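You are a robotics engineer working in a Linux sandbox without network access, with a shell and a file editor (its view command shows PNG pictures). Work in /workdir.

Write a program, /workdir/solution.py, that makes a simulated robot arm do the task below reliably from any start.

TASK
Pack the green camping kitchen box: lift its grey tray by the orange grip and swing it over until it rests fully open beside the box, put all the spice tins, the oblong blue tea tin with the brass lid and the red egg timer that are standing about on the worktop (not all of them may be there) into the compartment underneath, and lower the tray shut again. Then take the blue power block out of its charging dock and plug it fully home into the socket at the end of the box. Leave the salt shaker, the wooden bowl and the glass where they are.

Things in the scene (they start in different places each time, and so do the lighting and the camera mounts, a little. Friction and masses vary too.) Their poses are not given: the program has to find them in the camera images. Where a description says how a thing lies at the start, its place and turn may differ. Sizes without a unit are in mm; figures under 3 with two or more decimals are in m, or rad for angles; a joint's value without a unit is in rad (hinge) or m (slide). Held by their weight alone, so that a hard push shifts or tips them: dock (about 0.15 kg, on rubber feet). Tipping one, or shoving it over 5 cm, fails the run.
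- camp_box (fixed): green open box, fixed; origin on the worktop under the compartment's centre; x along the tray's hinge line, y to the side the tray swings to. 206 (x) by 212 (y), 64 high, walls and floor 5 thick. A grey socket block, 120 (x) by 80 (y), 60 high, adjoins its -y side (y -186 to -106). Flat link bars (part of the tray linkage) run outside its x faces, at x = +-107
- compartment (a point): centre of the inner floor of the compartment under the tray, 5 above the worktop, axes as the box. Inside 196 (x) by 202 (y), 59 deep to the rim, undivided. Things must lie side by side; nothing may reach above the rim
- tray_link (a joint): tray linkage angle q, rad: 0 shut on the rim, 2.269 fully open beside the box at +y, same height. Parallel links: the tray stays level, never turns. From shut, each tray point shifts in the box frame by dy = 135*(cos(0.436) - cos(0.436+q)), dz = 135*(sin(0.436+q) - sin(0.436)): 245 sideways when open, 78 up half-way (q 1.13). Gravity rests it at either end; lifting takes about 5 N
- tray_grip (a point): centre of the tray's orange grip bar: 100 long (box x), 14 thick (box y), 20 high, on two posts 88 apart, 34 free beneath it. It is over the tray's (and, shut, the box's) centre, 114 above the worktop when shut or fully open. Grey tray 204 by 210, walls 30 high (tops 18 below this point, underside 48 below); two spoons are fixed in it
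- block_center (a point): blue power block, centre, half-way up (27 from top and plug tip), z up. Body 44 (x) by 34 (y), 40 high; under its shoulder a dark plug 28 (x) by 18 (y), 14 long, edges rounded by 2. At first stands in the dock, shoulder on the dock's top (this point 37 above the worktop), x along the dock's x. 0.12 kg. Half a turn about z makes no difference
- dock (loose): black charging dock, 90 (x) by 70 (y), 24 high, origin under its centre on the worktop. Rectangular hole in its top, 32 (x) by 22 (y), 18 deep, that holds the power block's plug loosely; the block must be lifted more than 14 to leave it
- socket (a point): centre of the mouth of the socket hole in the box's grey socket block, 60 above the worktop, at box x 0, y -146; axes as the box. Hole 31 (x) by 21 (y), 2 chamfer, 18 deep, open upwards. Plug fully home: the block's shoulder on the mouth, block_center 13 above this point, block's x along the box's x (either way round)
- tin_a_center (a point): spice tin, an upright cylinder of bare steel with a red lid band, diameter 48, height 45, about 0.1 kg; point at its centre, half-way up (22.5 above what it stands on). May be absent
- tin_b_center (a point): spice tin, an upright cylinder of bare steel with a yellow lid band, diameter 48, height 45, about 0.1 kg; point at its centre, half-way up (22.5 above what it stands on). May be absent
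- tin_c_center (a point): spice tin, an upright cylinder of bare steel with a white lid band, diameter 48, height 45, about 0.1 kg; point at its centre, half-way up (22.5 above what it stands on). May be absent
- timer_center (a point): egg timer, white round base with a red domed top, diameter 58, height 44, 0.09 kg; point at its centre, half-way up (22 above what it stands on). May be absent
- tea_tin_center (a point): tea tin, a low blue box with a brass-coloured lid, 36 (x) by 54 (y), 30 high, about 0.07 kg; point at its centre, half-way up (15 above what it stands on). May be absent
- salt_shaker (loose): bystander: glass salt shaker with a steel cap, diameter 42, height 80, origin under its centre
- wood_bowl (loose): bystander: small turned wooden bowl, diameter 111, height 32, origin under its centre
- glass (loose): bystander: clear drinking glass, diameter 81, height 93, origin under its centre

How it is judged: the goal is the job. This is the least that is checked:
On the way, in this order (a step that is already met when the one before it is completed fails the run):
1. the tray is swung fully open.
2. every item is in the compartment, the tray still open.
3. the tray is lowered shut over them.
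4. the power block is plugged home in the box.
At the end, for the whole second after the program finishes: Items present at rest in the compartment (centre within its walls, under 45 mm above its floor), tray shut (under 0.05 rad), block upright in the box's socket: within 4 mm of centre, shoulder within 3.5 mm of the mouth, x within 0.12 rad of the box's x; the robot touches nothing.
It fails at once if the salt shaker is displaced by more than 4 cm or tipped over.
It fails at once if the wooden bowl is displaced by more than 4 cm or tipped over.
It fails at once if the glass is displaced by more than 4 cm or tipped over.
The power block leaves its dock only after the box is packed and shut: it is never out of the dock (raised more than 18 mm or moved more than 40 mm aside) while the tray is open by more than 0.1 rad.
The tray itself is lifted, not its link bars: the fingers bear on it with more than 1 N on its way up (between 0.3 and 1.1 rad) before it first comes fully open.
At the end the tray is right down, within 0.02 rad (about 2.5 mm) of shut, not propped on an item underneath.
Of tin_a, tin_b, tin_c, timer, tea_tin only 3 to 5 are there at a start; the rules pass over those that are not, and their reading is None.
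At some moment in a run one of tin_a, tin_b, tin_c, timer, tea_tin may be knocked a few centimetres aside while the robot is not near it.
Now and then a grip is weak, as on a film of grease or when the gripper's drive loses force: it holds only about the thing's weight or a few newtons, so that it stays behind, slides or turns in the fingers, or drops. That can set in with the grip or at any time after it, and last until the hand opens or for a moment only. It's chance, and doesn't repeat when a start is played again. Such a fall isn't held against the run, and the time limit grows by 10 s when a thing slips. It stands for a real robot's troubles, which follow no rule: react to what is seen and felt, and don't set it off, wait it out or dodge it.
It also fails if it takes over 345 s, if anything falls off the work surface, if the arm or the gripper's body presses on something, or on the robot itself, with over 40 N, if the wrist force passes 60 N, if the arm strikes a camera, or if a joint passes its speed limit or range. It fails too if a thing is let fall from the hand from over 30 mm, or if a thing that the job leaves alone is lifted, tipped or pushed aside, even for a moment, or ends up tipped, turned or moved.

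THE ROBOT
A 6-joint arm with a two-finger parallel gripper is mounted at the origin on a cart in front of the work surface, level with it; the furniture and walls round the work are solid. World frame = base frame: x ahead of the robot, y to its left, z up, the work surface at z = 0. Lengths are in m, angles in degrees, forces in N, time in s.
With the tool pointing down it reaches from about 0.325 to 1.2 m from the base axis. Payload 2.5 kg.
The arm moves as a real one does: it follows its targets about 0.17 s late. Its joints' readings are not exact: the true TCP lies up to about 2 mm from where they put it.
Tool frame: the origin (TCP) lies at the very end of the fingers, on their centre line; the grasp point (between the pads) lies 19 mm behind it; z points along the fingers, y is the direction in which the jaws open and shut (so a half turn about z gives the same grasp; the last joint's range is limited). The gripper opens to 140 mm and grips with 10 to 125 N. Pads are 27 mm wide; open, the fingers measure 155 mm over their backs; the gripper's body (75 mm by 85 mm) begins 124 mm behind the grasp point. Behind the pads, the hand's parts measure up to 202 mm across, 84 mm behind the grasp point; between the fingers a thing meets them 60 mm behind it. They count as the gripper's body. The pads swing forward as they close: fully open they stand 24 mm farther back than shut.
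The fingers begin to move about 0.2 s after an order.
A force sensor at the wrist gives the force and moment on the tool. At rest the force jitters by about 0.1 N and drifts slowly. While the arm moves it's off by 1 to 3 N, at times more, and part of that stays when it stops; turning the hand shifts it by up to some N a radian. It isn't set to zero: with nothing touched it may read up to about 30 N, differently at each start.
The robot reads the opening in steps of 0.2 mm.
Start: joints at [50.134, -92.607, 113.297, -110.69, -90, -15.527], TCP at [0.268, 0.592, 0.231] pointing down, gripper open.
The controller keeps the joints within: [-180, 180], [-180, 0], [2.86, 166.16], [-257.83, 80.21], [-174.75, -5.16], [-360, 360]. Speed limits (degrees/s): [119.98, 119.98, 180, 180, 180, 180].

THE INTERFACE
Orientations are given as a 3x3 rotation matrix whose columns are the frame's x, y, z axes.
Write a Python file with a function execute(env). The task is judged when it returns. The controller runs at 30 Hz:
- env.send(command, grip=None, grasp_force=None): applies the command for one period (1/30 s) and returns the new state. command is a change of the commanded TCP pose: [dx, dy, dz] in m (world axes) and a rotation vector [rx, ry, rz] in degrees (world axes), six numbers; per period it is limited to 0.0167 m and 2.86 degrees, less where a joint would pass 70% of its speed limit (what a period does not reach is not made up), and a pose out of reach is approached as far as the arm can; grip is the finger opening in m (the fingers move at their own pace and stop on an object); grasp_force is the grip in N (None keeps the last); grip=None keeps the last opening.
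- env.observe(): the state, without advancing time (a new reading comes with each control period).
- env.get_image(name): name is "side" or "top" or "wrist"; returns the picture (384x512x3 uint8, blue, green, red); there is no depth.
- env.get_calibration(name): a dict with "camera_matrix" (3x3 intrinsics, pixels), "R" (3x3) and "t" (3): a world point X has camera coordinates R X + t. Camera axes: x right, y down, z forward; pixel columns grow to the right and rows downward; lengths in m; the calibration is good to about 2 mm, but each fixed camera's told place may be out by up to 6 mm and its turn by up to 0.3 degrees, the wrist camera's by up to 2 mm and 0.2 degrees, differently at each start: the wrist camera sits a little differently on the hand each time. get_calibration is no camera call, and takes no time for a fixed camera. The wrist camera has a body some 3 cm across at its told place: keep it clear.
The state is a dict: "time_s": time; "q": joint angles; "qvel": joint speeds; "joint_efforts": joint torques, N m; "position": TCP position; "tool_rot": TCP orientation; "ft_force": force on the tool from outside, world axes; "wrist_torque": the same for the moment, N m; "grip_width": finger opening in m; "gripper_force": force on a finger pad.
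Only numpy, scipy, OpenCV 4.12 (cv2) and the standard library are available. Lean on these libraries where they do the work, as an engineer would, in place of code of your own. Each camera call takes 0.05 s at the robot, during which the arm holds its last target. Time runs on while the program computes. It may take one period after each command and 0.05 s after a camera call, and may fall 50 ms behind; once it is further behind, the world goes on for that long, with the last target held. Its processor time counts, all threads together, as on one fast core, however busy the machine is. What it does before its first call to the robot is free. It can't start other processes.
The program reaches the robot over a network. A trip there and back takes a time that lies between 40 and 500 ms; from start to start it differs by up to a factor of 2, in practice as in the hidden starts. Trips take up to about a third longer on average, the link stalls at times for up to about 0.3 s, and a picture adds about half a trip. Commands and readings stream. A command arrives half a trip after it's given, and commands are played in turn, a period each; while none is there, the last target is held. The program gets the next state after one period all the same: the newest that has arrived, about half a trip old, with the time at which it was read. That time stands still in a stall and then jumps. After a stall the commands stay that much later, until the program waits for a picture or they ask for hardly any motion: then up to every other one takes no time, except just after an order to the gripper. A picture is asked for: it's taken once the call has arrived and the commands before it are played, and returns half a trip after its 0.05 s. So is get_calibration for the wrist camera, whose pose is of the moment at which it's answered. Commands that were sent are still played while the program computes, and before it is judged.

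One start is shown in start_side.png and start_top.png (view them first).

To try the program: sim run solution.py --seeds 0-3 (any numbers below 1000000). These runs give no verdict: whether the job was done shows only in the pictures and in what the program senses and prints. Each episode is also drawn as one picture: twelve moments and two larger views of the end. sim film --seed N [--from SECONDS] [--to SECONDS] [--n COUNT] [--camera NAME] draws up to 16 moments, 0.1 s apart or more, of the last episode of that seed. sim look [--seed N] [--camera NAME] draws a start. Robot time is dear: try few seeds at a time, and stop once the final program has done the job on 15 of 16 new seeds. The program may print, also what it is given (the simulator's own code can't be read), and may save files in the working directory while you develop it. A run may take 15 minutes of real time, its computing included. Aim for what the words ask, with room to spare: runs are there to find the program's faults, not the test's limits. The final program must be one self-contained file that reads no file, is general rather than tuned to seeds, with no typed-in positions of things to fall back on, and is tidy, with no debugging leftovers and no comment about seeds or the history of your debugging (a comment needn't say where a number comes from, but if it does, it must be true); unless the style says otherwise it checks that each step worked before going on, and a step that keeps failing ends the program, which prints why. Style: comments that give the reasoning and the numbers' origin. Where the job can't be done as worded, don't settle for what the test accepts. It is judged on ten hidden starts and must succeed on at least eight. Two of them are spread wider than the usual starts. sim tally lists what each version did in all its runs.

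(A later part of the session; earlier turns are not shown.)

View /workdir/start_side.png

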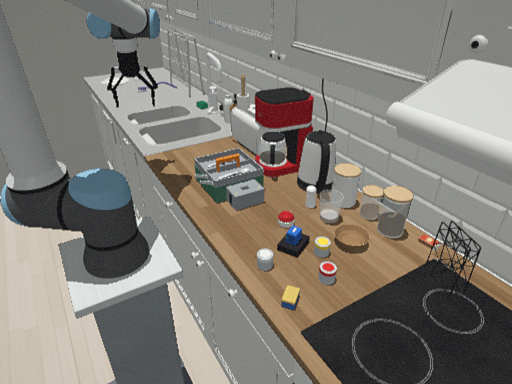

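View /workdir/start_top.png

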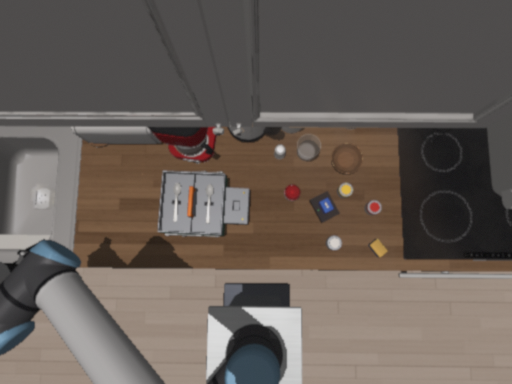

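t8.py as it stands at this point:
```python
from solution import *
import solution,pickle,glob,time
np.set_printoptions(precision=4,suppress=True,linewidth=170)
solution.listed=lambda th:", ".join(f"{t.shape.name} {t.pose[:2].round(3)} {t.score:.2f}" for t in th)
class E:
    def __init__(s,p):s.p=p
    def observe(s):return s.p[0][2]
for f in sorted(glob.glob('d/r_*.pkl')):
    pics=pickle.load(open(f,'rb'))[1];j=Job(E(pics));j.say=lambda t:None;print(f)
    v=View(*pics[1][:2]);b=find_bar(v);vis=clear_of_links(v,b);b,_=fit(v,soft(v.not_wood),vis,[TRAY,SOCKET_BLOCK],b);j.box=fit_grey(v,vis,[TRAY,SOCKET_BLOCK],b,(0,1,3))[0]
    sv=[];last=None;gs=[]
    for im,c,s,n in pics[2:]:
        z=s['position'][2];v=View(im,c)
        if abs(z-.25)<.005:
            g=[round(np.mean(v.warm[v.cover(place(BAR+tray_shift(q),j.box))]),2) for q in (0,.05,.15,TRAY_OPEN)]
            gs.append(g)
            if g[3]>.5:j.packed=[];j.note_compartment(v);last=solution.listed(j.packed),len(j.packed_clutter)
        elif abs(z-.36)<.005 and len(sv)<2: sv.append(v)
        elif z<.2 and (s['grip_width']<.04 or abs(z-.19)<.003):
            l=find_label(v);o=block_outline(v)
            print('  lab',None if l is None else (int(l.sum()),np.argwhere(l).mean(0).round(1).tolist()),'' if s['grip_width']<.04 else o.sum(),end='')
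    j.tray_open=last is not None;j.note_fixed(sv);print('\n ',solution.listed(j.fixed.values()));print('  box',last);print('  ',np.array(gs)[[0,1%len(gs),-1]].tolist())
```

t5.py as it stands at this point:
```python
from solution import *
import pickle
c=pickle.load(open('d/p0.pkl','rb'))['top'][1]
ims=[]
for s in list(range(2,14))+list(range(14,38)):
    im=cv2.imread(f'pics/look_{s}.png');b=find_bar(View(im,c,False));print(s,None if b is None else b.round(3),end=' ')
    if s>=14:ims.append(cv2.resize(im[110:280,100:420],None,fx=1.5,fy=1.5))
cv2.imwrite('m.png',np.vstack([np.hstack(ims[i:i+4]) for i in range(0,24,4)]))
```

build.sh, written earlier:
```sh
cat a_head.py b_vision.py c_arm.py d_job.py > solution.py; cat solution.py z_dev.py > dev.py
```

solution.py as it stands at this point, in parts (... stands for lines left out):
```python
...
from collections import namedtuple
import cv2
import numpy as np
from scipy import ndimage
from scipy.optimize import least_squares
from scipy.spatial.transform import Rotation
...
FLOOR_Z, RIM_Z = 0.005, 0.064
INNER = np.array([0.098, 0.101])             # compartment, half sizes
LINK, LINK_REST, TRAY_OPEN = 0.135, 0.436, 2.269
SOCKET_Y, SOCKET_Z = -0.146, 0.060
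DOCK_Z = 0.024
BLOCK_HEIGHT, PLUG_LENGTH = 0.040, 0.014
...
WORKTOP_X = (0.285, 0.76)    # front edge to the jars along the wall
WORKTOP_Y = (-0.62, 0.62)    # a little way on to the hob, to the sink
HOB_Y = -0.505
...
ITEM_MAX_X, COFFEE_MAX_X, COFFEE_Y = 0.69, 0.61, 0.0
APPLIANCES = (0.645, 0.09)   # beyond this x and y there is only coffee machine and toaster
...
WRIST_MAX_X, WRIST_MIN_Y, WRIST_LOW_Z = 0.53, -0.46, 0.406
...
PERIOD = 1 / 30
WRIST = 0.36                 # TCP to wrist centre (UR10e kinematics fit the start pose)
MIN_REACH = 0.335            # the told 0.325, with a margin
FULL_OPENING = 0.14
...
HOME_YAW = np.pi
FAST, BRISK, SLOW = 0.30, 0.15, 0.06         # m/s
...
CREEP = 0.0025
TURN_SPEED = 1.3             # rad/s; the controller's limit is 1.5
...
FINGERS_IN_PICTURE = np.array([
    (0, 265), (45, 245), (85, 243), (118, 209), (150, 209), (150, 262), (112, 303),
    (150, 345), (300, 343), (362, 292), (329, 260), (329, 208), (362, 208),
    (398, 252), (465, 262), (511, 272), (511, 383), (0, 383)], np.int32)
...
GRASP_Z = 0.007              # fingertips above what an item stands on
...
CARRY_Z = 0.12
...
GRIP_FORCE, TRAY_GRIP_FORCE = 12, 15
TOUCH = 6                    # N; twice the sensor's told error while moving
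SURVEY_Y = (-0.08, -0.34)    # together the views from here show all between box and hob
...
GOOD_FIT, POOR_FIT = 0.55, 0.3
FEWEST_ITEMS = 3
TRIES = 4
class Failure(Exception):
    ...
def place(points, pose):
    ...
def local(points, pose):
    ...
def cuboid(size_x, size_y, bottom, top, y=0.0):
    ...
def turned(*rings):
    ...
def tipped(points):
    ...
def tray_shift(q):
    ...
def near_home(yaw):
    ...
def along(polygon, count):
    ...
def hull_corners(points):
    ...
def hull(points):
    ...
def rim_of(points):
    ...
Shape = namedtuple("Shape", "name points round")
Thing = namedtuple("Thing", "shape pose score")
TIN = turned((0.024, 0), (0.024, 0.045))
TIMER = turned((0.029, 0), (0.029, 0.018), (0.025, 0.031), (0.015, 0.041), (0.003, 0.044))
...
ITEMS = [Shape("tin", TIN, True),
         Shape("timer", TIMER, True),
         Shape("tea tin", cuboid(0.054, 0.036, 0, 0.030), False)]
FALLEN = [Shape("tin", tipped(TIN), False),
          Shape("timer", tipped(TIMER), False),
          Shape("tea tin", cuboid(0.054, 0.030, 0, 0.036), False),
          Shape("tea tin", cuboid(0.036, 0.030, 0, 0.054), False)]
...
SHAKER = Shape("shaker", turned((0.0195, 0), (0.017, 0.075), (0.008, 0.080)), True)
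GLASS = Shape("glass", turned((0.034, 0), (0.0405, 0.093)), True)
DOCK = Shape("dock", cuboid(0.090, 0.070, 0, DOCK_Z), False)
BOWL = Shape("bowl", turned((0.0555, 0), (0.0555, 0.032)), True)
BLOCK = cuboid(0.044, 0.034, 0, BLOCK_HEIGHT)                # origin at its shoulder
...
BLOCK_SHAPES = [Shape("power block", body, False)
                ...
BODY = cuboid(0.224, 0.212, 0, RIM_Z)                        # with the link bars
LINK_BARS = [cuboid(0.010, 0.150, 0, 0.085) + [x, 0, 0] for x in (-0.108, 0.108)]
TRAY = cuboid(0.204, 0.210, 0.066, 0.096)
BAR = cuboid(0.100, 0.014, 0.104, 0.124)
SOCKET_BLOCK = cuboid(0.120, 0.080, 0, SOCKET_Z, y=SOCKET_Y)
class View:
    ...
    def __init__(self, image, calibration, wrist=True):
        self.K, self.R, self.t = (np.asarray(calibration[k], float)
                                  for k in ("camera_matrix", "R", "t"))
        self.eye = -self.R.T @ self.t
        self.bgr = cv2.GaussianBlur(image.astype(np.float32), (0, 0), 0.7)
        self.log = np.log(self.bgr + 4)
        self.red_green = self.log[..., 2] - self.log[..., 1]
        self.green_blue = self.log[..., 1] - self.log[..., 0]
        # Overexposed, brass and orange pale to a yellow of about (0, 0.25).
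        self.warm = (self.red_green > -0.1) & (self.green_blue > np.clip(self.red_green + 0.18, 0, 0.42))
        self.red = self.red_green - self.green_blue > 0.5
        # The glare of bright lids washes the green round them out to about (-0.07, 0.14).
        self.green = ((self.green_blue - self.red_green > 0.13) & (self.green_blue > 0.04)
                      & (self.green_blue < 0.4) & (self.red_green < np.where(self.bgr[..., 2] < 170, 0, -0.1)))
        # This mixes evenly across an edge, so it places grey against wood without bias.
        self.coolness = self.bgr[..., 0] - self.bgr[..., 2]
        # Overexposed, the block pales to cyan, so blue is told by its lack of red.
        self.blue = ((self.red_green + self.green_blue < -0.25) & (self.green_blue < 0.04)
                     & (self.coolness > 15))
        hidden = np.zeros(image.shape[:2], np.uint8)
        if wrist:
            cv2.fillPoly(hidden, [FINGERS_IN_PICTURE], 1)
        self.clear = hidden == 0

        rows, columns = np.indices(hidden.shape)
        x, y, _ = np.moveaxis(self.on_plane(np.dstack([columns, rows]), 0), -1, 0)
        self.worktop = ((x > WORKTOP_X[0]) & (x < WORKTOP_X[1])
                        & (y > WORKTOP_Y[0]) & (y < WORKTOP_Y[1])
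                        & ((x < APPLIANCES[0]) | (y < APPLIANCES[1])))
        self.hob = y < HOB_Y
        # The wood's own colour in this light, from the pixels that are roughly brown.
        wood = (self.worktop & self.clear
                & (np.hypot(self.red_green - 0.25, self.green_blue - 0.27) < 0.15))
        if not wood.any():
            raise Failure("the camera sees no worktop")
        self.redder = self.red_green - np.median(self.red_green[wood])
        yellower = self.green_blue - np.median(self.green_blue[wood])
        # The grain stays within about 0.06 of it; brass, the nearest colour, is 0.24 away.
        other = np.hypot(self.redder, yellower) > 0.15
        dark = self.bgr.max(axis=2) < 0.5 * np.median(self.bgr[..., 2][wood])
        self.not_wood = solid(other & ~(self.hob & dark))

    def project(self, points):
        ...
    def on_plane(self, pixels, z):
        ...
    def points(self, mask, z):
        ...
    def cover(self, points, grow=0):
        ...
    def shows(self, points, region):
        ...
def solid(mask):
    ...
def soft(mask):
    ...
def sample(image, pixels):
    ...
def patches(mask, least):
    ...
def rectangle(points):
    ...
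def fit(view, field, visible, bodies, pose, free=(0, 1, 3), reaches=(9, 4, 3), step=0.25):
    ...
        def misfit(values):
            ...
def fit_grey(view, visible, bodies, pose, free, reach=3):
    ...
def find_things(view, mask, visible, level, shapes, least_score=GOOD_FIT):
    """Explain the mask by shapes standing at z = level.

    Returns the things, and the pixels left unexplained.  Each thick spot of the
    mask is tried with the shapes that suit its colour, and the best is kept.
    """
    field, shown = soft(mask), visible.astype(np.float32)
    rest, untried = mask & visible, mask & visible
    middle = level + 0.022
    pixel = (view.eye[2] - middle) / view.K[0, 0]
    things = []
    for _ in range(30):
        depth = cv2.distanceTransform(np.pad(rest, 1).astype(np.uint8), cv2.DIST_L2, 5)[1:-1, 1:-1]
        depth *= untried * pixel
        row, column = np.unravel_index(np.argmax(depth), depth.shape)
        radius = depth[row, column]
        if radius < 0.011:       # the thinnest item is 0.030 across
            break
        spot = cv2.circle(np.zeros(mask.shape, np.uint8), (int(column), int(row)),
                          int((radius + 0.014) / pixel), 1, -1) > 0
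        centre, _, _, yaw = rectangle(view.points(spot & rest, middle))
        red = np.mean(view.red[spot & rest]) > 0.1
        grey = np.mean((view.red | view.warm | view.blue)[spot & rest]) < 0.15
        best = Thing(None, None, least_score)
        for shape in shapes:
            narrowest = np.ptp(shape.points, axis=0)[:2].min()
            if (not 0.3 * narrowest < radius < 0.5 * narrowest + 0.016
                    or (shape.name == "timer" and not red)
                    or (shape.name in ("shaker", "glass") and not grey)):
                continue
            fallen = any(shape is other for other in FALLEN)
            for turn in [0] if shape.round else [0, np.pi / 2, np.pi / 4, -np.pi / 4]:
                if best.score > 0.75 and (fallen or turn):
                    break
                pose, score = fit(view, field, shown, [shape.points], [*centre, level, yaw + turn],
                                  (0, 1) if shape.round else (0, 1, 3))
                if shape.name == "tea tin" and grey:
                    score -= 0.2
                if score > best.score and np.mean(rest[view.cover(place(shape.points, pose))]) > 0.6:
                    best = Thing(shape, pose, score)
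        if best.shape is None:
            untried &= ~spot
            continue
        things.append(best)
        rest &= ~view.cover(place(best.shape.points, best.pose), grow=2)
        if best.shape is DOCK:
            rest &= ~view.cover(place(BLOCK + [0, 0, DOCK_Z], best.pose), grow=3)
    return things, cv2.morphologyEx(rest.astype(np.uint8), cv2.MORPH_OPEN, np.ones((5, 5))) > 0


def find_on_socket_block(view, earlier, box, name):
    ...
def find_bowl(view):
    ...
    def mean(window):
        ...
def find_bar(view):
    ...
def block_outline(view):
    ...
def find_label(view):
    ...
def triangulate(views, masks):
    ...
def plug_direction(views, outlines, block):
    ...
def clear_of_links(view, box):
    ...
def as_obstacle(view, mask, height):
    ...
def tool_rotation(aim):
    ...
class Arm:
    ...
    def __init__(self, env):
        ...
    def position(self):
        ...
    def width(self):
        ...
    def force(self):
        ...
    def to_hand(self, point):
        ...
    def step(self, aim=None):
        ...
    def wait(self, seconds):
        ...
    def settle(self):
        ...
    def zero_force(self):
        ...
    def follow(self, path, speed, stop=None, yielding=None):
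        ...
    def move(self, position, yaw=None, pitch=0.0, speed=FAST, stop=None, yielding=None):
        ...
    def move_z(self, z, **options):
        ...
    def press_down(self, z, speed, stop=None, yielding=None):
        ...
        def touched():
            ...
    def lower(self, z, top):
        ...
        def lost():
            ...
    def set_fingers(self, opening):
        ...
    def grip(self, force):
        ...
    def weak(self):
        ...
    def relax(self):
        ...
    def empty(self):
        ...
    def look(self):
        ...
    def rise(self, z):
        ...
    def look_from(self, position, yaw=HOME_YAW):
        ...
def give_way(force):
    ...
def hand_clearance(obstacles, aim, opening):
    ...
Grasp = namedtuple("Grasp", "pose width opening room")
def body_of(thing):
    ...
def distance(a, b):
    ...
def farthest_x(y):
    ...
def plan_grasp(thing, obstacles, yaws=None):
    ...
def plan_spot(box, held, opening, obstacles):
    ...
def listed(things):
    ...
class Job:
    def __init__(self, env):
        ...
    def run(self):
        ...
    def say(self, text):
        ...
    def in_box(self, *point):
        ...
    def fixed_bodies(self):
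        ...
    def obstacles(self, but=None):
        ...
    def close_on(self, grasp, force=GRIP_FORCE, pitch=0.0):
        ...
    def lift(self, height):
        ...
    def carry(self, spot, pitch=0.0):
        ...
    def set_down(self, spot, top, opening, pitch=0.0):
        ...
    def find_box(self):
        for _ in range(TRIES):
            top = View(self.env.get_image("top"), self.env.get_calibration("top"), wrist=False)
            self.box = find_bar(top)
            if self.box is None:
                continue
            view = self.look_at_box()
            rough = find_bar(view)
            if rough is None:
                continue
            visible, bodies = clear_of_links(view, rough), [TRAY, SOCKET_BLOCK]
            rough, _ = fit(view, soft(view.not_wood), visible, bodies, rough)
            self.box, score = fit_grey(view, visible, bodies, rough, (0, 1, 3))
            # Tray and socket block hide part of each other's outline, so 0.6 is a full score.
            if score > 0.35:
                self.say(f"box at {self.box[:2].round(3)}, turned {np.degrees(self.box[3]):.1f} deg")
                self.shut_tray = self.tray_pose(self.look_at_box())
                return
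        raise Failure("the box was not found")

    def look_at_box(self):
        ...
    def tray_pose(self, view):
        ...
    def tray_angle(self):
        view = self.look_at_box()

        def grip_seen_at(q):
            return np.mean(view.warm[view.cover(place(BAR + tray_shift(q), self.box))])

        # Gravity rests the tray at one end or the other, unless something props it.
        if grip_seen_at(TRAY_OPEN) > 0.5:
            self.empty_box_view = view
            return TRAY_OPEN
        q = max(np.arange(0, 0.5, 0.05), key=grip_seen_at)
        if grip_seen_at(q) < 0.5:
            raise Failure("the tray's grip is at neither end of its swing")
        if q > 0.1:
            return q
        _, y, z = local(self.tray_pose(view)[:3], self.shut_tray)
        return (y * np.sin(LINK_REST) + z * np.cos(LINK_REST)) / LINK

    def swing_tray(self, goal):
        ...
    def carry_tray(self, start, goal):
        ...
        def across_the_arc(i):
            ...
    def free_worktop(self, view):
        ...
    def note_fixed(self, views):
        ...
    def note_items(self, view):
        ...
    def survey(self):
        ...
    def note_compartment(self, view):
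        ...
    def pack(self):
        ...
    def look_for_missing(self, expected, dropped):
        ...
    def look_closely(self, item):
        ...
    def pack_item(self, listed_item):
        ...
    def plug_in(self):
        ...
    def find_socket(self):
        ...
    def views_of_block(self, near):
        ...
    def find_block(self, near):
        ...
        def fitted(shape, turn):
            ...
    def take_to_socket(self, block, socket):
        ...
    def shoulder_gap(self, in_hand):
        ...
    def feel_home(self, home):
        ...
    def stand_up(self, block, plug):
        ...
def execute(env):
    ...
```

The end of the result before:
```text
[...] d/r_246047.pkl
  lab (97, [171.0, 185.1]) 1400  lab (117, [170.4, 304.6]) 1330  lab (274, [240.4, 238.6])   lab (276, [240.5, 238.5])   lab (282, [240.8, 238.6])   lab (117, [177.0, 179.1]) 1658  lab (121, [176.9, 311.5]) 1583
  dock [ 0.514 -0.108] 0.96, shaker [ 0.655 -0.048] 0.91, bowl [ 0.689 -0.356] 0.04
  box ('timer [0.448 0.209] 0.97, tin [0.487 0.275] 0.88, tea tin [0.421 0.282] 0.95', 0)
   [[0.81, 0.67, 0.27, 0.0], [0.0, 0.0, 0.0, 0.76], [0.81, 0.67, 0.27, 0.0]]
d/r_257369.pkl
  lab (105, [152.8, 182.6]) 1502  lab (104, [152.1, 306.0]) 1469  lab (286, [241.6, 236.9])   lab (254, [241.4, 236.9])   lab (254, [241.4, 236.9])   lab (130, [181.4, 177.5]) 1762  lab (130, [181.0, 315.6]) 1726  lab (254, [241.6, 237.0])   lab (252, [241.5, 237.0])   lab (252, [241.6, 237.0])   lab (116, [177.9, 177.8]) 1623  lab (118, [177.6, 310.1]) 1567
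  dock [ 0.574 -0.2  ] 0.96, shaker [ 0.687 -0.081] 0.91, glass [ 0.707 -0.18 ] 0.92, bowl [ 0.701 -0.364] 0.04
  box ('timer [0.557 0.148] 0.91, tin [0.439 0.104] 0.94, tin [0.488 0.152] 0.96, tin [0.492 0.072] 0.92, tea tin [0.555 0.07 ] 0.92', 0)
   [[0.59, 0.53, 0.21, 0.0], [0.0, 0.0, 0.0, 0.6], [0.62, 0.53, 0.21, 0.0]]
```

```bash
cd /workdir; cat > t9.py <<'E'
from solution import *
import pickle
np.set_printoptions(precision=3,suppress=True,linewidth=170)
def at(p,t): return min(p,key=lambda x:abs(x[2]['time_s']-t))
B=pickle.load(open('d/r_246047.pkl','rb'))[1];o=[]
for t in (30,32.5):
    x=at(B,t);v=View(*x[:2]);vis=v.clear&v.worktop
    th,rest=find_things(v,v.not_wood,vis,0,ITEMS+[SHAKER,GLASS,DOCK],.3)
    print([(a.shape.name,a.pose[:2],round(a.score,2)) for a in th if a.pose[0]>.6])
    p,s=fit(v,soft(v.not_wood),vis,[GLASS.points],[.72,-.22,0,0],(0,1));print(p,s)
    a=x[0].copy();a[~vis]//=2;a[rest]=a[rest]//2+np.uint8([120,0,120]);o.append(a)
cv2.imwrite('m.png',cv2.resize(np.hstack(o),None,fx=1.8,fy=1.8))
E
python3 t9.py
```

View /workdir/m.png

```text
[('dock', array([ 0.734, -0.246]), np.float64(0.35)), ('shaker', array([ 0.656, -0.048]), np.float64(0.89))]
[ 0.723 -0.237  0.     0.   ] 0.6273470719970231
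[('dock', array([ 0.735, -0.23 ]), np.float64(0.53)), ('shaker', array([ 0.655, -0.048]), np.float64(0.91))]
[ 0.723 -0.237  0.     0.   ] 0.7787594478549399
```

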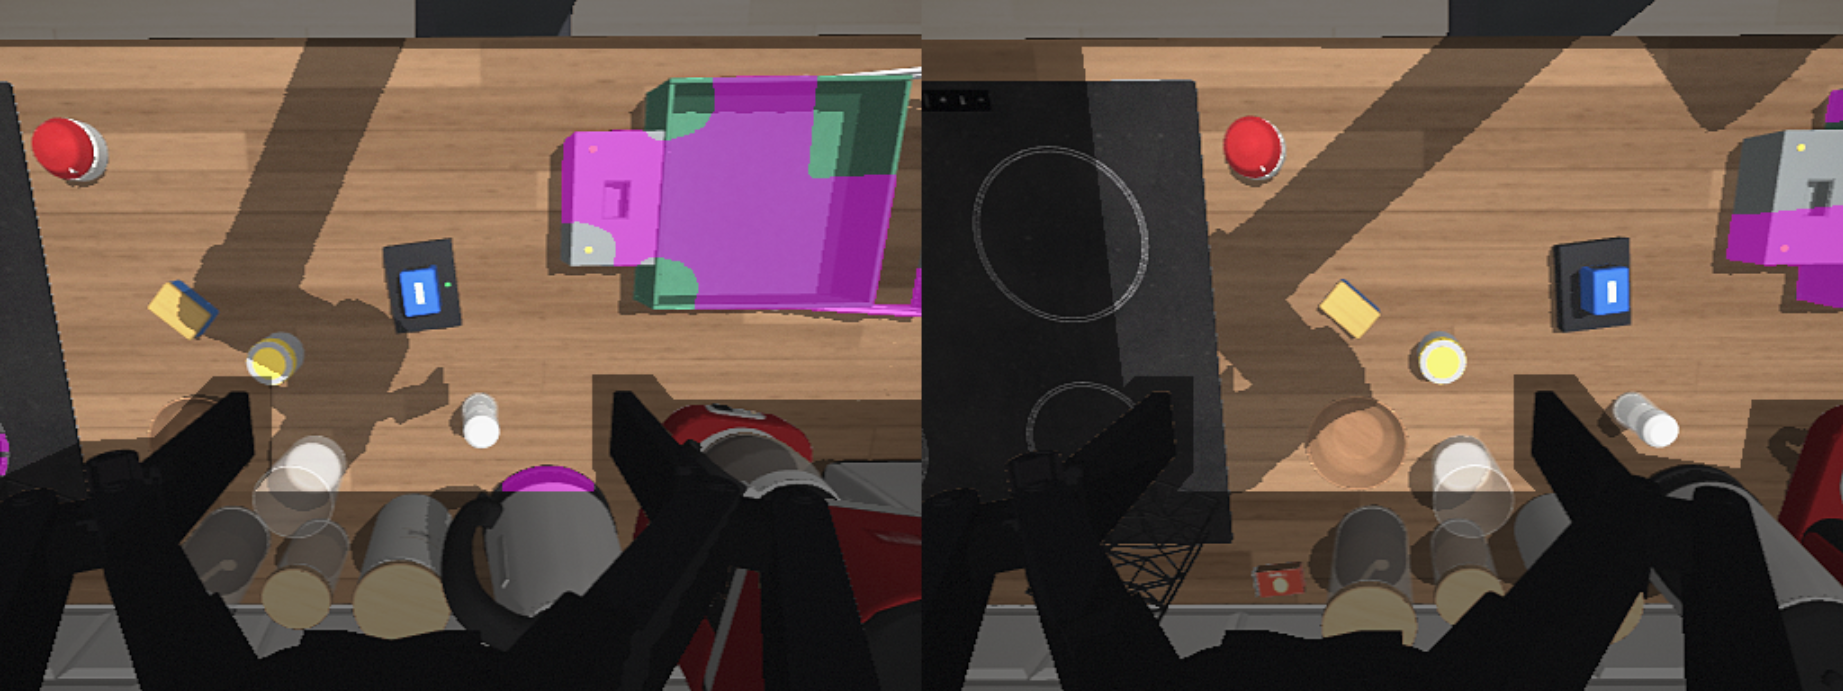

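```bash
cd /workdir; python3 - <<'E'
def sub(s,a,b):
    assert s.count(a)==1,(s.count(a),a)
    return s.replace(a,b)
b=open('b_vision.py').read()
b=sub(b,'''                if score > best.score and np.mean(rest[view.cover(place(shape.points, pose))]) > 0.6:
                    best = Thing(shape, pose, score)
''','''                if score > best.score:
                    covered = view.cover(place(shape.points, pose)) & visible
                    if np.sum(covered & rest) > 0.6 * covered.sum():
                        best = Thing(shape, pose, score)
''')
b=sub(b,'''                    or (shape.name == "timer" and not red)
''','''                    or (shape.name == "timer" and not red)
                    or (shape is DOCK and not blue)
''')
b=sub(b,'''        red = np.mean(view.red[spot & rest]) > 0.1
''','''        red, blue = (np.mean(colour[spot & rest]) > 0.1 for colour in (view.red, view.blue))
''')
b=sub(b,'''        self.warm = (self.red_green > -0.1) & (self.green_blue > np.clip(self.red_green + 0.18, 0, 0.42))
''','''        self.warm = (self.red_green > -0.1) & (self.green_blue > np.clip(self.red_green + 0.18, 0, 0.42))
        self.warm |= (self.red_green + self.green_blue > 0.75) & (self.green_blue > 0.25)
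''').replace("# Overexposed, brass and orange pale to a yellow of about (0, 0.25).","# Overexposed, brass and orange pale to a yellow of about (0, 0.25); glare dulls them.")
open('b_vision.py','w').write(b)
d=open('d_job.py').read()
d=d.replace("grip_seen_at(TRAY_OPEN) > 0.5","grip_seen_at(TRAY_OPEN) > 0.25").replace("grip_seen_at(q) < 0.5","grip_seen_at(q) < 0.25")
d=sub(d,'''            if rough is None:
                continue
''','''            rough = self.box if rough is None else rough
''')
open('d_job.py','w').write(d)
E
sh build.sh; python3 t8.py | grep -v lab; python3 t5.py; python3 -m pyflakes solution.py; awk 'length>110' solution.py; cat solution.py | sed -n 1,470p
```

```text
d/r_152930.pkl
  dock [ 0.556 -0.13 ] 0.98, shaker [ 0.639 -0.059] 0.93, glass [ 0.676 -0.202] 0.94, bowl [ 0.677 -0.368] 0.04
  box ('timer [0.508 0.186] 0.99, tin [0.398 0.275] 0.97, tin [0.458 0.27 ] 0.73, tin [0.518 0.266] 0.85, tea tin [0.441 0.203] 0.93', 0)
   [[0.82, 0.7, 0.27, 0.0], [0.0, 0.0, 0.0, 0.77], [0.83, 0.71, 0.28, 0.0]]
d/r_158325.pkl
  dock [ 0.505 -0.166] 0.97, shaker [ 0.649 -0.055] 0.93, glass [ 0.699 -0.195] 0.96, bowl [ 0.689 -0.348] 0.04
  box None
   [[0.83, 0.69, 0.29, 0.0], [0.83, 0.69, 0.29, 0.0], [0.83, 0.69, 0.29, 0.0]]
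d/r_168291.pkl
  dock [ 0.453 -0.208] 0.99, shaker [ 0.63  -0.075] 0.93, glass [ 0.709 -0.177] 0.88, bowl [ 0.701 -0.368] 0.04
  box ('timer [0.55  0.137] 0.98, tin [0.487 0.205] 0.88, tin [0.485 0.133] 0.89, tin [0.436 0.176] 0.77, tea tin [0.551 0.21 ] 0.90', 0)
   [[0.84, 0.67, 0.27, 0.0], [0.0, 0.0, 0.0, 0.76], [0.84, 0.67, 0.27, 0.0]]
d/r_175805.pkl
  dock [ 0.44  -0.224] 0.99, shaker [ 0.635 -0.047] 0.96, glass [ 0.7  -0.16] 0.94, bowl [ 0.669 -0.308] 0.04
  box ('timer [0.495 0.198] 0.99, tin [0.448 0.243] 0.98, tin [0.562 0.188] 0.84, tin [0.57 0.26] 0.85, tea tin [0.507 0.274] 0.91', 0)
   [[0.83, 0.67, 0.27, 0.0], [0.0, 0.0, 0.0, 0.78], [0.82, 0.67, 0.27, 0.0]]
d/r_185522.pkl
  dock [ 0.577 -0.166] 0.95, shaker [ 0.626 -0.06 ] 0.93, glass [ 0.697 -0.208] 0.94, bowl [ 0.681 -0.348] 0.04
  box ('timer [0.422 0.273] 0.99, tin [0.476 0.31 ] 0.86, tin [0.536 0.316] 0.82, tea tin [0.536 0.248] 0.88', 0)
   [[0.82, 0.67, 0.27, 0.0], [0.0, 0.0, 0.0, 0.75], [0.82, 0.67, 0.27, 0.0]]
d/r_224114.pkl
  dock [ 0.546 -0.228] 0.98, shaker [ 0.641 -0.089] 0.86, glass [ 0.707 -0.188] 0.90, bowl [ 0.689 -0.328] 0.04
  box ('timer [0.488 0.009] 0.94, tin [0.411 0.045] 0.98, tin [0.532 0.074] 0.93, tea tin [0.469 0.082] 0.96', 0)
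   [[0.82, 0.67, 0.27, 0.0], [0.0, 0.0, 0.0, 0.81], [0.82, 0.67, 0.27, 0.0]]
d/r_232392.pkl
  dock [ 0.494 -0.107] 0.98, shaker [ 0.677 -0.107] 0.92, glass [ 0.712 -0.201] 0.86, bowl [ 0.661 -0.352] 0.05
  box None
   [[0.85, 0.67, 0.27, 0.0], [0.85, 0.67, 0.27, 0.0], [0.85, 0.67, 0.27, 0.0]]
d/r_242845.pkl
  dock [ 0.508 -0.19 ] 0.96, shaker [ 0.667 -0.072] 0.93, glass [ 0.697 -0.177] 0.95, bowl [ 0.693 -0.332] 0.04
  box ('tin [0.481 0.228] 0.88, tin [0.421 0.226] 0.93, tin [0.542 0.23 ] 0.84', 0)
   [[0.84, 0.67, 0.27, 0.0], [0.0, 0.0, 0.0, 0.76], [0.84, 0.67, 0.27, 0.0]]
d/r_246047.pkl
  dock [ 0.514 -0.108] 0.96, shaker [ 0.655 -0.048] 0.91, glass [ 0.723 -0.237] 0.78, bowl [ 0.689 -0.356] 0.04
  box ('timer [0.448 0.209] 0.97, tin [0.487 0.275] 0.88, tea tin [0.421 0.282] 0.95', 0)
   [[0.83, 0.67, 0.27, 0.0], [0.0, 0.0, 0.0, 0.77], [0.83, 0.67, 0.27, 0.0]]
d/r_257369.pkl
  dock [ 0.574 -0.2  ] 0.96, shaker [ 0.687 -0.081] 0.91, glass [ 0.707 -0.18 ] 0.92, bowl [ 0.701 -0.364] 0.04
  box ('timer [0.557 0.148] 0.91, tin [0.439 0.104] 0.94, tin [0.488 0.152] 0.96, tin [0.492 0.072] 0.92, tea tin [0.555 0.07 ] 0.92', 0)
   [[0.67, 0.55, 0.22, 0.0], [0.0, 0.0, 0.0, 0.75], [0.67, 0.55, 0.22, 0.0]]
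2 [ 0.449  0.207  0.    -0.062] 3 [0.451 0.214 0.    0.027] 4 [ 0.481  0.246  0.    -0.083] 5 [ 0.467  0.14   0.    -0.061] 6 [ 0.522  0.237  0.    -0.051] 7 [ 0.525  0.234  0.    -0.051] 8 [0.513 0.128 0.    0.089] 9 [0.512 0.127 0.    0.018] 10 [ 0.506  0.231  0.    -0.061] 11 [ 0.458  0.224  0.    -0.13 ] 12 [ 0.473  0.239  0.    -0.094] 13 [ 0.52   0.158  0.    -0.054] 14 [ 0.507  0.269  0.    -0.13 ] 15 [0.433 0.182 0.    0.023] 16 [0.49  0.082 0.    0.011] 17 [0.469 0.137 0.    0.078] 18 [ 0.509  0.125  0.    -0.07 ] 19 [0.438 0.19  0.    0.026] 20 [ 0.5    0.137  0.    -0.037] 21 [0.446 0.237 0.    0.031] 22 [ 0.506  0.109  0.    -0.068] 23 [ 0.438  0.119  0.    -0.061] 24 [ 0.501  0.165  0.    -0.058] 25 [0.477 0.175 0.    0.022] 26 [ 0.485  0.223  0.    -0.124] 27 [0.502 0.205 0.    0.026] 28 [0.454 0.033 0.    0.006] 29 [0.435 0.129 0.    0.018] 30 [0.488 0.299 0.    0.039] 31 [ 0.498  0.149  0.    -0.06 ] 32 [ 0.499  0.241  0.    -0.084] 33 [ 0.499  0.109  0.    -0.055] 34 [0.465 0.197 0.    0.026] 35 [0.436 0.246 0.    0.031] 36 [ 0.514  0.157  0.    -0.066] 37 [ 0.473  0.217  0.    -0.092]                       & (self.green_blue < 0.4) & (self.red_green < np.where(self.bgr[..., 2] < 170, 0, -0.1)))
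"""Pack the camping kitchen box, shut it and plug in the power block.

Things are found by colour against the worktop and then placed exactly by
fitting their known shapes to their outlines in the wrist camera.  Each step is
checked by sight or by feel, and is tried again from a fresh look if it failed.

Lengths are in m, angles in rad.  A pose is (x, y, z, yaw).
"""
from collections import namedtuple

import cv2
import numpy as np
from scipy import ndimage
from scipy.optimize import least_squares
from scipy.spatial.transform import Rotation

cv2.setNumThreads(1)

# ---- The box and the block, from the task's description ----------------------
FLOOR_Z, RIM_Z = 0.005, 0.064
INNER = np.array([0.098, 0.101])             # compartment, half sizes
LINK, LINK_REST, TRAY_OPEN = 0.135, 0.436, 2.269
SOCKET_Y, SOCKET_Z = -0.146, 0.060
DOCK_Z = 0.024
BLOCK_HEIGHT, PLUG_LENGTH = 0.040, 0.014

# ---- The fixed kitchen, measured in the two fixed cameras' pictures ----------
WORKTOP_X = (0.285, 0.76)    # front edge to the jars along the wall
WORKTOP_Y = (-0.62, 0.62)    # a little way on to the hob, to the sink
HOB_Y = -0.505
# The kettle and the jars begin at x 0.72, the coffee machine at x 0.65, y 0.12.
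# What is taken for an item must lie far enough in front of them for the hand.
ITEM_MAX_X, COFFEE_MAX_X, COFFEE_Y = 0.69, 0.61, 0.0
APPLIANCES = (0.645, 0.09)   # beyond this x and y there is only coffee machine and toaster
# The wall cabinets begin at x 0.63, z 0.485 (their knobs at x 0.61) and the
# hood at y -0.54.  Allowing the wrist's housing 0.06 round its centre, and
# 0.02 to spare, that centre may only pass these bounds while it is low.
WRIST_MAX_X, WRIST_MIN_Y, WRIST_LOW_Z = 0.53, -0.46, 0.406

# ---- The robot ---------------------------------------------------------------
PERIOD = 1 / 30
WRIST = 0.36                 # TCP to wrist centre (UR10e kinematics fit the start pose)
MIN_REACH = 0.335            # the told 0.325, with a margin
FULL_OPENING = 0.14
# With this yaw the camera is on the robot's side of the hand, away from the
# appliances, and the jaws open along the worktop.
HOME_YAW = np.pi
FAST, BRISK, SLOW = 0.30, 0.15, 0.06         # m/s
# A contact was measured at 18 N/mm, and is answered up to 0.6 s late.  At this
# speed that makes 27 N.
CREEP = 0.0025
TURN_SPEED = 1.3             # rad/s; the controller's limit is 1.5
# The part of the wrist picture that the open fingers hide, traced with some 10 px to spare.
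FINGERS_IN_PICTURE = np.array([
    (0, 265), (45, 245), (85, 243), (118, 209), (150, 209), (150, 262), (112, 303),
    (150, 345), (300, 343), (362, 292), (329, 260), (329, 208), (362, 208),
    (398, 252), (465, 262), (511, 272), (511, 383), (0, 383)], np.int32)

# ---- How things are handled --------------------------------------------------
GRASP_Z = 0.007              # fingertips above what an item stands on
# An item that has slid to the very fingertips hangs 0.045 below them, and must
# still clear the rim.
CARRY_Z = 0.12
# Ample for things of 1 N and a tray of 5 N, yet light enough that a thing pressed
# down slides in the pads (at 30 to 40 N) well before the wrist's limit of 60 N.
GRIP_FORCE, TRAY_GRIP_FORCE = 12, 15
TOUCH = 6                    # N; twice the sensor's told error while moving
SURVEY_Y = (-0.08, -0.34)    # together the views from here show all between box and hob
# The share of an outline that must fit.  Things standing free reach 0.8 and more;
# the poor fit is for a missing item, which may lean on something.
GOOD_FIT, POOR_FIT = 0.55, 0.3
FEWEST_ITEMS = 3
TRIES = 4


class Failure(Exception):
    """A step that keeps failing; it ends the program."""


# =============================== Geometry =====================================

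def place(points, pose):
    """Points given in a thing's own frame, in the world."""
    c, s = np.cos(pose[3]), np.sin(pose[3])
    return np.asarray(points) @ np.array([[c, s, 0], [-s, c, 0], [0, 0, 1]]) + pose[:3]


def local(points, pose):
    """World points in a thing's own frame."""
    return place(np.asarray(points) - pose[:3], np.array([0, 0, 0, -pose[3]]))


def cuboid(size_x, size_y, bottom, top, y=0.0):
    return np.array([(i * size_x / 2, y + j * size_y / 2, z) for z in (bottom, top)
                     for i, j in ((1, 1), (-1, 1), (-1, -1), (1, -1))])


def turned(*rings):
    """A round body from (radius, height) pairs."""
    a = np.linspace(0, 2 * np.pi, 32, endpoint=False)
    return np.vstack([np.c_[r * np.cos(a), r * np.sin(a), np.full(32, z)] for r, z in rings])


def tipped(points):
    """The same body lying on its side, its axis along x."""
    lying = points[:, [2, 1, 0]]
    return lying - [lying[:, 0].max() / 2, 0, lying[:, 2].min()]


def tray_shift(q):
    """How far the tray is from shut, in the box's frame, at link angle q."""
    return LINK * np.array([0, np.cos(LINK_REST) - np.cos(LINK_REST + q),
                            np.sin(LINK_REST + q) - np.sin(LINK_REST)])


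def near_home(yaw):
    """The grasp of this yaw (half a turn makes no difference) nearest HOME_YAW."""
    return HOME_YAW + (yaw - HOME_YAW + np.pi / 2) % np.pi - np.pi / 2


def along(polygon, count):
    """Evenly spaced points round a hull, as weights of its corners, and their outward normals."""
    sides = np.roll(polygon, -1, axis=0) - polygon
    lengths = np.linalg.norm(sides, axis=1)
    ends = np.cumsum(lengths)
    at = (np.arange(count) + 0.5) * ends[-1] / count
    k = np.searchsorted(ends, at)
    left = ((ends[k] - at) / lengths[k])[:, None]
    corners = np.eye(len(polygon))
    weights = left * corners[k] + (1 - left) * corners[(k + 1) % len(polygon)]
    return weights, sides[k, ::-1] * [1, -1] / lengths[k, None]


def hull_corners(points):
    return cv2.convexHull(np.ascontiguousarray(points, np.float32), returnPoints=False)[:, 0]


def hull(points):
    return points[hull_corners(points)]


def rim_of(points):
    """A body as an obstacle: points round its footprint, at its full height."""
    footprint = hull(points[:, :2])
    outline = along(footprint, 120)[0] @ footprint
    return np.c_[outline, np.full(len(outline), points[:, 2].max())]


Shape = namedtuple("Shape", "name points round")
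Thing = namedtuple("Thing", "shape pose score")

TIN = turned((0.024, 0), (0.024, 0.045))
TIMER = turned((0.029, 0), (0.029, 0.018), (0.025, 0.031), (0.015, 0.041), (0.003, 0.044))
# An item that was dropped may lie on any of its sides.
ITEMS = [Shape("tin", TIN, True),
         Shape("timer", TIMER, True),
         Shape("tea tin", cuboid(0.054, 0.036, 0, 0.030), False)]
FALLEN = [Shape("tin", tipped(TIN), False),
          Shape("timer", tipped(TIMER), False),
          Shape("tea tin", cuboid(0.054, 0.030, 0, 0.036), False),
          Shape("tea tin", cuboid(0.036, 0.030, 0, 0.054), False)]
# The bystanders' tapers, like the timer's dome, are read from the pictures.
SHAKER = Shape("shaker", turned((0.0195, 0), (0.017, 0.075), (0.008, 0.080)), True)
GLASS = Shape("glass", turned((0.034, 0), (0.0405, 0.093)), True)
DOCK = Shape("dock", cuboid(0.090, 0.070, 0, DOCK_Z), False)
BOWL = Shape("bowl", turned((0.0555, 0), (0.0555, 0.032)), True)
BLOCK = cuboid(0.044, 0.034, 0, BLOCK_HEIGHT)                # origin at its shoulder
# Upright or upside down, on its broad side, on its narrow side.
BLOCK_SHAPES = [Shape("power block", body, False)
                for body in (BLOCK, cuboid(0.044, 0.040, 0, 0.034), cuboid(0.040, 0.034, 0, 0.044))]
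BODY = cuboid(0.224, 0.212, 0, RIM_Z)                        # with the link bars
LINK_BARS = [cuboid(0.010, 0.150, 0, 0.085) + [x, 0, 0] for x in (-0.108, 0.108)]
TRAY = cuboid(0.204, 0.210, 0.066, 0.096)
BAR = cuboid(0.100, 0.014, 0.104, 0.124)
SOCKET_BLOCK = cuboid(0.120, 0.080, 0, SOCKET_Z, y=SOCKET_Y)


# ================================ Vision ======================================

class View:
    """One picture with its calibration, sorted into colours.

    Colours are told by the logarithms of red/green and green/blue, which a
    shadow hardly changes.  The thresholds lie between values read from the
    cameras' pictures: grey (0, 0), wood (0.25, 0.27), brass, yellow and orange
    (0..0.55, 0.5..0.7), blue (-0.5, -0.4), the box's green (-0.36, 0.18).
    """

    def __init__(self, image, calibration, wrist=True):
        self.K, self.R, self.t = (np.asarray(calibration[k], float)
                                  for k in ("camera_matrix", "R", "t"))
        self.eye = -self.R.T @ self.t
        self.bgr = cv2.GaussianBlur(image.astype(np.float32), (0, 0), 0.7)
        self.log = np.log(self.bgr + 4)
        self.red_green = self.log[..., 2] - self.log[..., 1]
        self.green_blue = self.log[..., 1] - self.log[..., 0]
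        # Overexposed, brass and orange pale to a yellow of about (0, 0.25); glare dulls them.
        self.warm = (self.red_green > -0.1) & (self.green_blue > np.clip(self.red_green + 0.18, 0, 0.42))
        self.warm |= (self.red_green + self.green_blue > 0.75) & (self.green_blue > 0.25)
        self.red = self.red_green - self.green_blue > 0.5
        # The glare of bright lids washes the green round them out to about (-0.07, 0.14).
        self.green = ((self.green_blue - self.red_green > 0.13) & (self.green_blue > 0.04)
                      & (self.green_blue < 0.4) & (self.red_green < np.where(self.bgr[..., 2] < 170, 0, -0.1)))
        # This mixes evenly across an edge, so it places grey against wood without bias.
        self.coolness = self.bgr[..., 0] - self.bgr[..., 2]
        # Overexposed, the block pales to cyan, so blue is told by its lack of red.
        self.blue = ((self.red_green + self.green_blue < -0.25) & (self.green_blue < 0.04)
                     & (self.coolness > 15))
        hidden = np.zeros(image.shape[:2], np.uint8)
        if wrist:
            cv2.fillPoly(hidden, [FINGERS_IN_PICTURE], 1)
        self.clear = hidden == 0

        rows, columns = np.indices(hidden.shape)
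        x, y, _ = np.moveaxis(self.on_plane(np.dstack([columns, rows]), 0), -1, 0)
        self.worktop = ((x > WORKTOP_X[0]) & (x < WORKTOP_X[1])
                        & (y > WORKTOP_Y[0]) & (y < WORKTOP_Y[1])
                        & ((x < APPLIANCES[0]) | (y < APPLIANCES[1])))
        self.hob = y < HOB_Y
        # The wood's own colour in this light, from the pixels that are roughly brown.
        wood = (self.worktop & self.clear
                & (np.hypot(self.red_green - 0.25, self.green_blue - 0.27) < 0.15))
        if not wood.any():
            raise Failure("the camera sees no worktop")
        self.redder = self.red_green - np.median(self.red_green[wood])
        yellower = self.green_blue - np.median(self.green_blue[wood])
        # The grain stays within about 0.06 of it; brass, the nearest colour, is 0.24 away.
        other = np.hypot(self.redder, yellower) > 0.15
        dark = self.bgr.max(axis=2) < 0.5 * np.median(self.bgr[..., 2][wood])
        self.not_wood = solid(other & ~(self.hob & dark))

    def project(self, points):
        p = (np.asarray(points) @ self.R.T + self.t) @ self.K.T
        return p[..., :2] / p[..., 2:]

    def on_plane(self, pixels, z):
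        """Where the pixels' rays meet the level z."""
        back = np.linalg.inv(self.K).T @ self.R
        rays = np.asarray(pixels, float) @ back[:2] + back[2]
        return self.eye + rays * ((z - self.eye[2]) / rays[..., 2:])

    def points(self, mask, z):
        return self.on_plane(np.argwhere(mask)[:, ::-1], z)

    def cover(self, points, grow=0):
        """The pixels that a convex body covers, and `grow` more all round."""
        mask = np.zeros(self.clear.shape, np.uint8)
        outline = np.round(hull(self.project(points))).astype(np.int32)
        cv2.fillConvexPoly(mask, outline, 1)
        if grow:
            cv2.polylines(mask, [outline], True, 1, 2 * grow)
        return mask > 0

    def shows(self, points, region):
        """Whether all the points appear inside the region of the picture."""
        return bool(sample(region, self.project(points)).min() > 0.5)


def solid(mask):
    """Close the thin seams where two colours blend into the background's."""
    return cv2.morphologyEx(mask.astype(np.uint8), cv2.MORPH_CLOSE, np.ones((3, 3))) > 0


def soft(mask):
    return cv2.GaussianBlur(mask.astype(np.float32), (0, 0), 0.8)


def sample(image, pixels):
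    at = np.atleast_2d(pixels[..., 0]), np.atleast_2d(pixels[..., 1])
    values = cv2.remap(image.astype(np.float32, copy=False),
                       *(a.astype(np.float32) for a in at), cv2.INTER_LINEAR)
    return values.reshape(pixels.shape[:-1] + image.shape[2:])


def patches(mask, least):
    """The connected patches of a mask with at least so many pixels."""
    count, labels, stats, _ = cv2.connectedComponentsWithStats(mask.astype(np.uint8))
    return [labels == i for i in range(1, count) if stats[i, cv2.CC_STAT_AREA] >= least]


def rectangle(points):
    """Centre, long side, short side and the long side's direction."""
    centre, (a, b), angle = cv2.minAreaRect((points[:, :2] * 1000).astype(np.float32))
    yaw = np.radians(angle if a >= b else angle + 90)
    return np.array(centre) / 1000, max(a, b) / 1000, min(a, b) / 1000, yaw


def fit(view, field, visible, bodies, pose, free=(0, 1, 3), reaches=(9, 4, 3), step=0.25):
    """Move convex bodies until their outlines lie where `field` falls outwards.

    In a field of colours any change counts as a fall.
    `free` are the pose's entries that may change, `reaches` how far (px) each
    round searches across the outline, and `step` the least fall over 1 px that
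    is an edge.  Stretches without an edge, as where two things touch, are left
    out.  Returns the pose, and the share of the visible outline that agrees.
    """
    pose, free = np.array(pose, float), list(free)
    visible = visible.astype(np.float32, copy=False)
    for reach in reaches:
        offsets = np.arange(-reach - 0.5, reach + 1, 0.5)
        found, seen, total = [], 0, 0
        for body in bodies:
            corners = body[hull_corners(view.project(place(body, pose)))]
            weights, normals = along(view.project(place(corners, pose)), 72)
            points = weights @ corners
            outline = view.project(place(points, pose))
            lines = outline[:, None] + offsets[:, None] * normals[:, None]
            values = sample(field, lines)
            shown = sample(visible, lines) > 0.99
            fall = values[:, :-2] - values[:, 2:]
            if fall.ndim == 3:
                fall = np.linalg.norm(fall, axis=2)
            fall *= shown[:, :-2] & shown[:, 2:]
            # Of two like edges the nearer is taken; its centre gives the sub-pixel place.
            peak = np.argmax(fall * (1 - 0.3 * np.abs(offsets[1:-1]) / reach), axis=1)
            by_peak = np.abs(np.arange(fall.shape[1]) - peak[:, None]) <= 3
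            weight = np.maximum(fall, 0) ** 2 * by_peak
            shift = weight @ offsets[1:-1] / (weight.sum(axis=1) + 1e-9)
            edge = fall.max(axis=1) > step
            found.append((points[edge], normals[edge], (outline + shift[:, None] * normals)[edge]))
            seen += np.sum(edge | shown[:, len(offsets) // 2])
            total += len(outline)
        points, normals, edges = (np.vstack(part) for part in zip(*found))
        if len(points) < 16:
            return pose, 0.0

        def misfit(values):
            pose[free] = values
            return np.sum((view.project(place(points, pose)) - edges) * normals, axis=1)

        result = least_squares(misfit, pose[free], loss="soft_l1", f_scale=reach / 6,
                               x_scale=np.array([1, 1, 3, 30])[free] / 1000, ftol=1e-4, max_nfev=12)
        errors = misfit(result.x)
    # A thing that is mostly hidden is not believed, however well the rest agrees.
    return pose, np.sum(np.exp(-0.5 * (errors / 1.2) ** 2)) / max(seen, 0.65 * total)


def fit_grey(view, visible, bodies, pose, free, reach=3):
    """The exact fit of grey bodies; wood is warmer than they are by 40 and more."""
    return fit(view, view.coolness, visible, bodies, pose, free, (reach, 3, 2), step=6)


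def find_things(view, mask, visible, level, shapes, least_score=GOOD_FIT):
    """Explain the mask by shapes standing at z = level.

    Returns the things, and the pixels left unexplained.  Each thick spot of the
    mask is tried with the shapes that suit its colour, and the best is kept.
    """
    field, shown = soft(mask), visible.astype(np.float32)
    rest, untried = mask & visible, mask & visible
    middle = level + 0.022
    pixel = (view.eye[2] - middle) / view.K[0, 0]
    things = []
    for _ in range(30):
        depth = cv2.distanceTransform(np.pad(rest, 1).astype(np.uint8), cv2.DIST_L2, 5)[1:-1, 1:-1]
        depth *= untried * pixel
        row, column = np.unravel_index(np.argmax(depth), depth.shape)
        radius = depth[row, column]
        if radius < 0.011:       # the thinnest item is 0.030 across
            break
        spot = cv2.circle(np.zeros(mask.shape, np.uint8), (int(column), int(row)),
                          int((radius + 0.014) / pixel), 1, -1) > 0
        centre, _, _, yaw = rectangle(view.points(spot & rest, middle))
        red, blue = (np.mean(colour[spot & rest]) > 0.1 for colour in (view.red, view.blue))
        grey = np.mean((view.red | view.warm | view.blue)[spot & rest]) < 0.15
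        best = Thing(None, None, least_score)
        for shape in shapes:
            narrowest = np.ptp(shape.points, axis=0)[:2].min()
            if (not 0.3 * narrowest < radius < 0.5 * narrowest + 0.016
                    or (shape.name == "timer" and not red)
                    or (shape is DOCK and not blue)
                    or (shape.name in ("shaker", "glass") and not grey)):
                continue
            fallen = any(shape is other for other in FALLEN)
            for turn in [0] if shape.round else [0, np.pi / 2, np.pi / 4, -np.pi / 4]:
                if best.score > 0.75 and (fallen or turn):
                    break
                pose, score = fit(view, field, shown, [shape.points], [*centre, level, yaw + turn],
                                  (0, 1) if shape.round else (0, 1, 3))
                if shape.name == "tea tin" and grey:
                    score -= 0.2
                if score > best.score:
                    covered = view.cover(place(shape.points, pose)) & visible
                    if np.sum(covered & rest) > 0.6 * covered.sum():
                        best = Thing(shape, pose, score)
        if best.shape is None:
            untried &= ~spot
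            continue
        things.append(best)
        rest &= ~view.cover(place(best.shape.points, best.pose), grow=2)
        if best.shape is DOCK:
            rest &= ~view.cover(place(BLOCK + [0, 0, DOCK_Z], best.pose), grow=3)
    return things, cv2.morphologyEx(rest.astype(np.uint8), cv2.MORPH_OPEN, np.ones((5, 5))) > 0


def find_on_socket_block(view, earlier, box, name):
    """An item that was dropped on the socket block, or None.

    Steel on grey has no telling colour.  An earlier picture from the same place
    shows roughly where it is, with its shadow, and its edges show exactly where.
    """
    change = view.log - earlier.log
    change = np.abs(change - np.median(change[view.clear], axis=0)).max(axis=2)
    above = view.cover(place(cuboid(0.120, 0.090, SOCKET_Z, SOCKET_Z + 0.03, y=SOCKET_Y), box))
    changed = ndimage.binary_opening(above & view.clear & (change > 0.1), iterations=2)
    if changed.sum() < 400:          # about half of the smallest item
        return None
    points = view.points(changed, SOCKET_Z + 0.022)
    starts = points[np.linspace(0, len(points) - 1, 14).astype(int)[1:-1], :2]
    found = []
    for shape in (shape for shape in ITEMS + FALLEN if shape.name == name):
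        for start in (starts + points[:, :2].mean(axis=0)) / 2:
            for yaw in [0] if shape.round else np.arange(0, np.pi, np.pi / 4):
                pose, score = fit(view, view.log, view.clear, [shape.points], [*start, SOCKET_Z, yaw],
                                  (0, 1) if shape.round else (0, 1, 3), step=0.04)
                # Edges that were there before do not make an item.
                score *= np.mean(change[view.cover(place(shape.points, pose))] > 0.05)
                found.append(Thing(shape, pose, score))
    best = max(found, key=lambda thing: thing.score)
    return best if best.score > 0.4 else None


def find_bowl(view):
    """The bowl is wood on wood, but redder by about 0.04: match a disc to that."""
    cell = 0.004
    x, y = np.meshgrid(np.arange(*WORKTOP_X, cell), np.arange(*WORKTOP_Y, cell), indexing="ij")
    ground = np.dstack([x, y, np.full(x.shape, 0.025)])
    wood = view.clear & ~view.hob & (cv2.dilate(view.not_wood.astype(np.uint8), np.ones((7, 7))) == 0)
    known = sample(wood, view.project(ground))
    redder = sample(view.redder, view.project(ground)) * known
    distance = np.hypot(*np.mgrid[-18:19, -18:19]) * cell

    def mean(window):
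        kernel = window.astype(np.float32) / window.sum()
        total, share = (ndimage.convolve(a, kernel, mode="constant") for a in (redder, known))
        return total / np.maximum(share, 0.6)

    contrast = mean(distance < 0.055) - mean((distance > 0.055) & (distance < 0.072))
    best = np.unravel_index(np.argmax(contrast), contrast.shape)
    return Thing(BOWL, np.array([x[best], y[best], 0, 0]), contrast[best])


def find_bar(view):
    """A rough pose under the tray's grip: the warm patch that has the bar's size."""
    best, least = None, 0.035
    for patch in patches(view.warm & view.clear & view.worktop, 30):
        centre, length, width, yaw = rectangle(view.points(patch, 0.118))
        error = abs(length - 0.100) + 0.5 * abs(width - 0.014)
        if error < least and width > 0.006:      # a seam of green on wood is warm too
            # The box's x points away from the robot, as its socket is on the right.
            best, least = np.array([*centre, 0, near_home(yaw) - HOME_YAW]), error
    return best


def block_outline(view):
    """The pixels within the outline of the power block's body, or None."""
    blue = view.blue & view.worktop
    if not blue.any():
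        return None
    # Its glare tints dark things round it, but far more faintly.
    found = patches(solid(blue & (view.coolness > 0.25 * np.percentile(view.coolness[blue], 95))), 120)
    if not found:
        return None
    outline = hull(np.argwhere(max(found, key=np.sum))[:, ::-1]).astype(np.int32)
    return cv2.fillConvexPoly(np.zeros(blue.shape, np.uint8), outline, 1) > 0


def find_label(view):
    """The pixels of the block's white label, or None: a pale patch amid strong blue."""
    around = cv2.medianBlur(view.bgr.astype(np.uint8), 27).astype(float)
```

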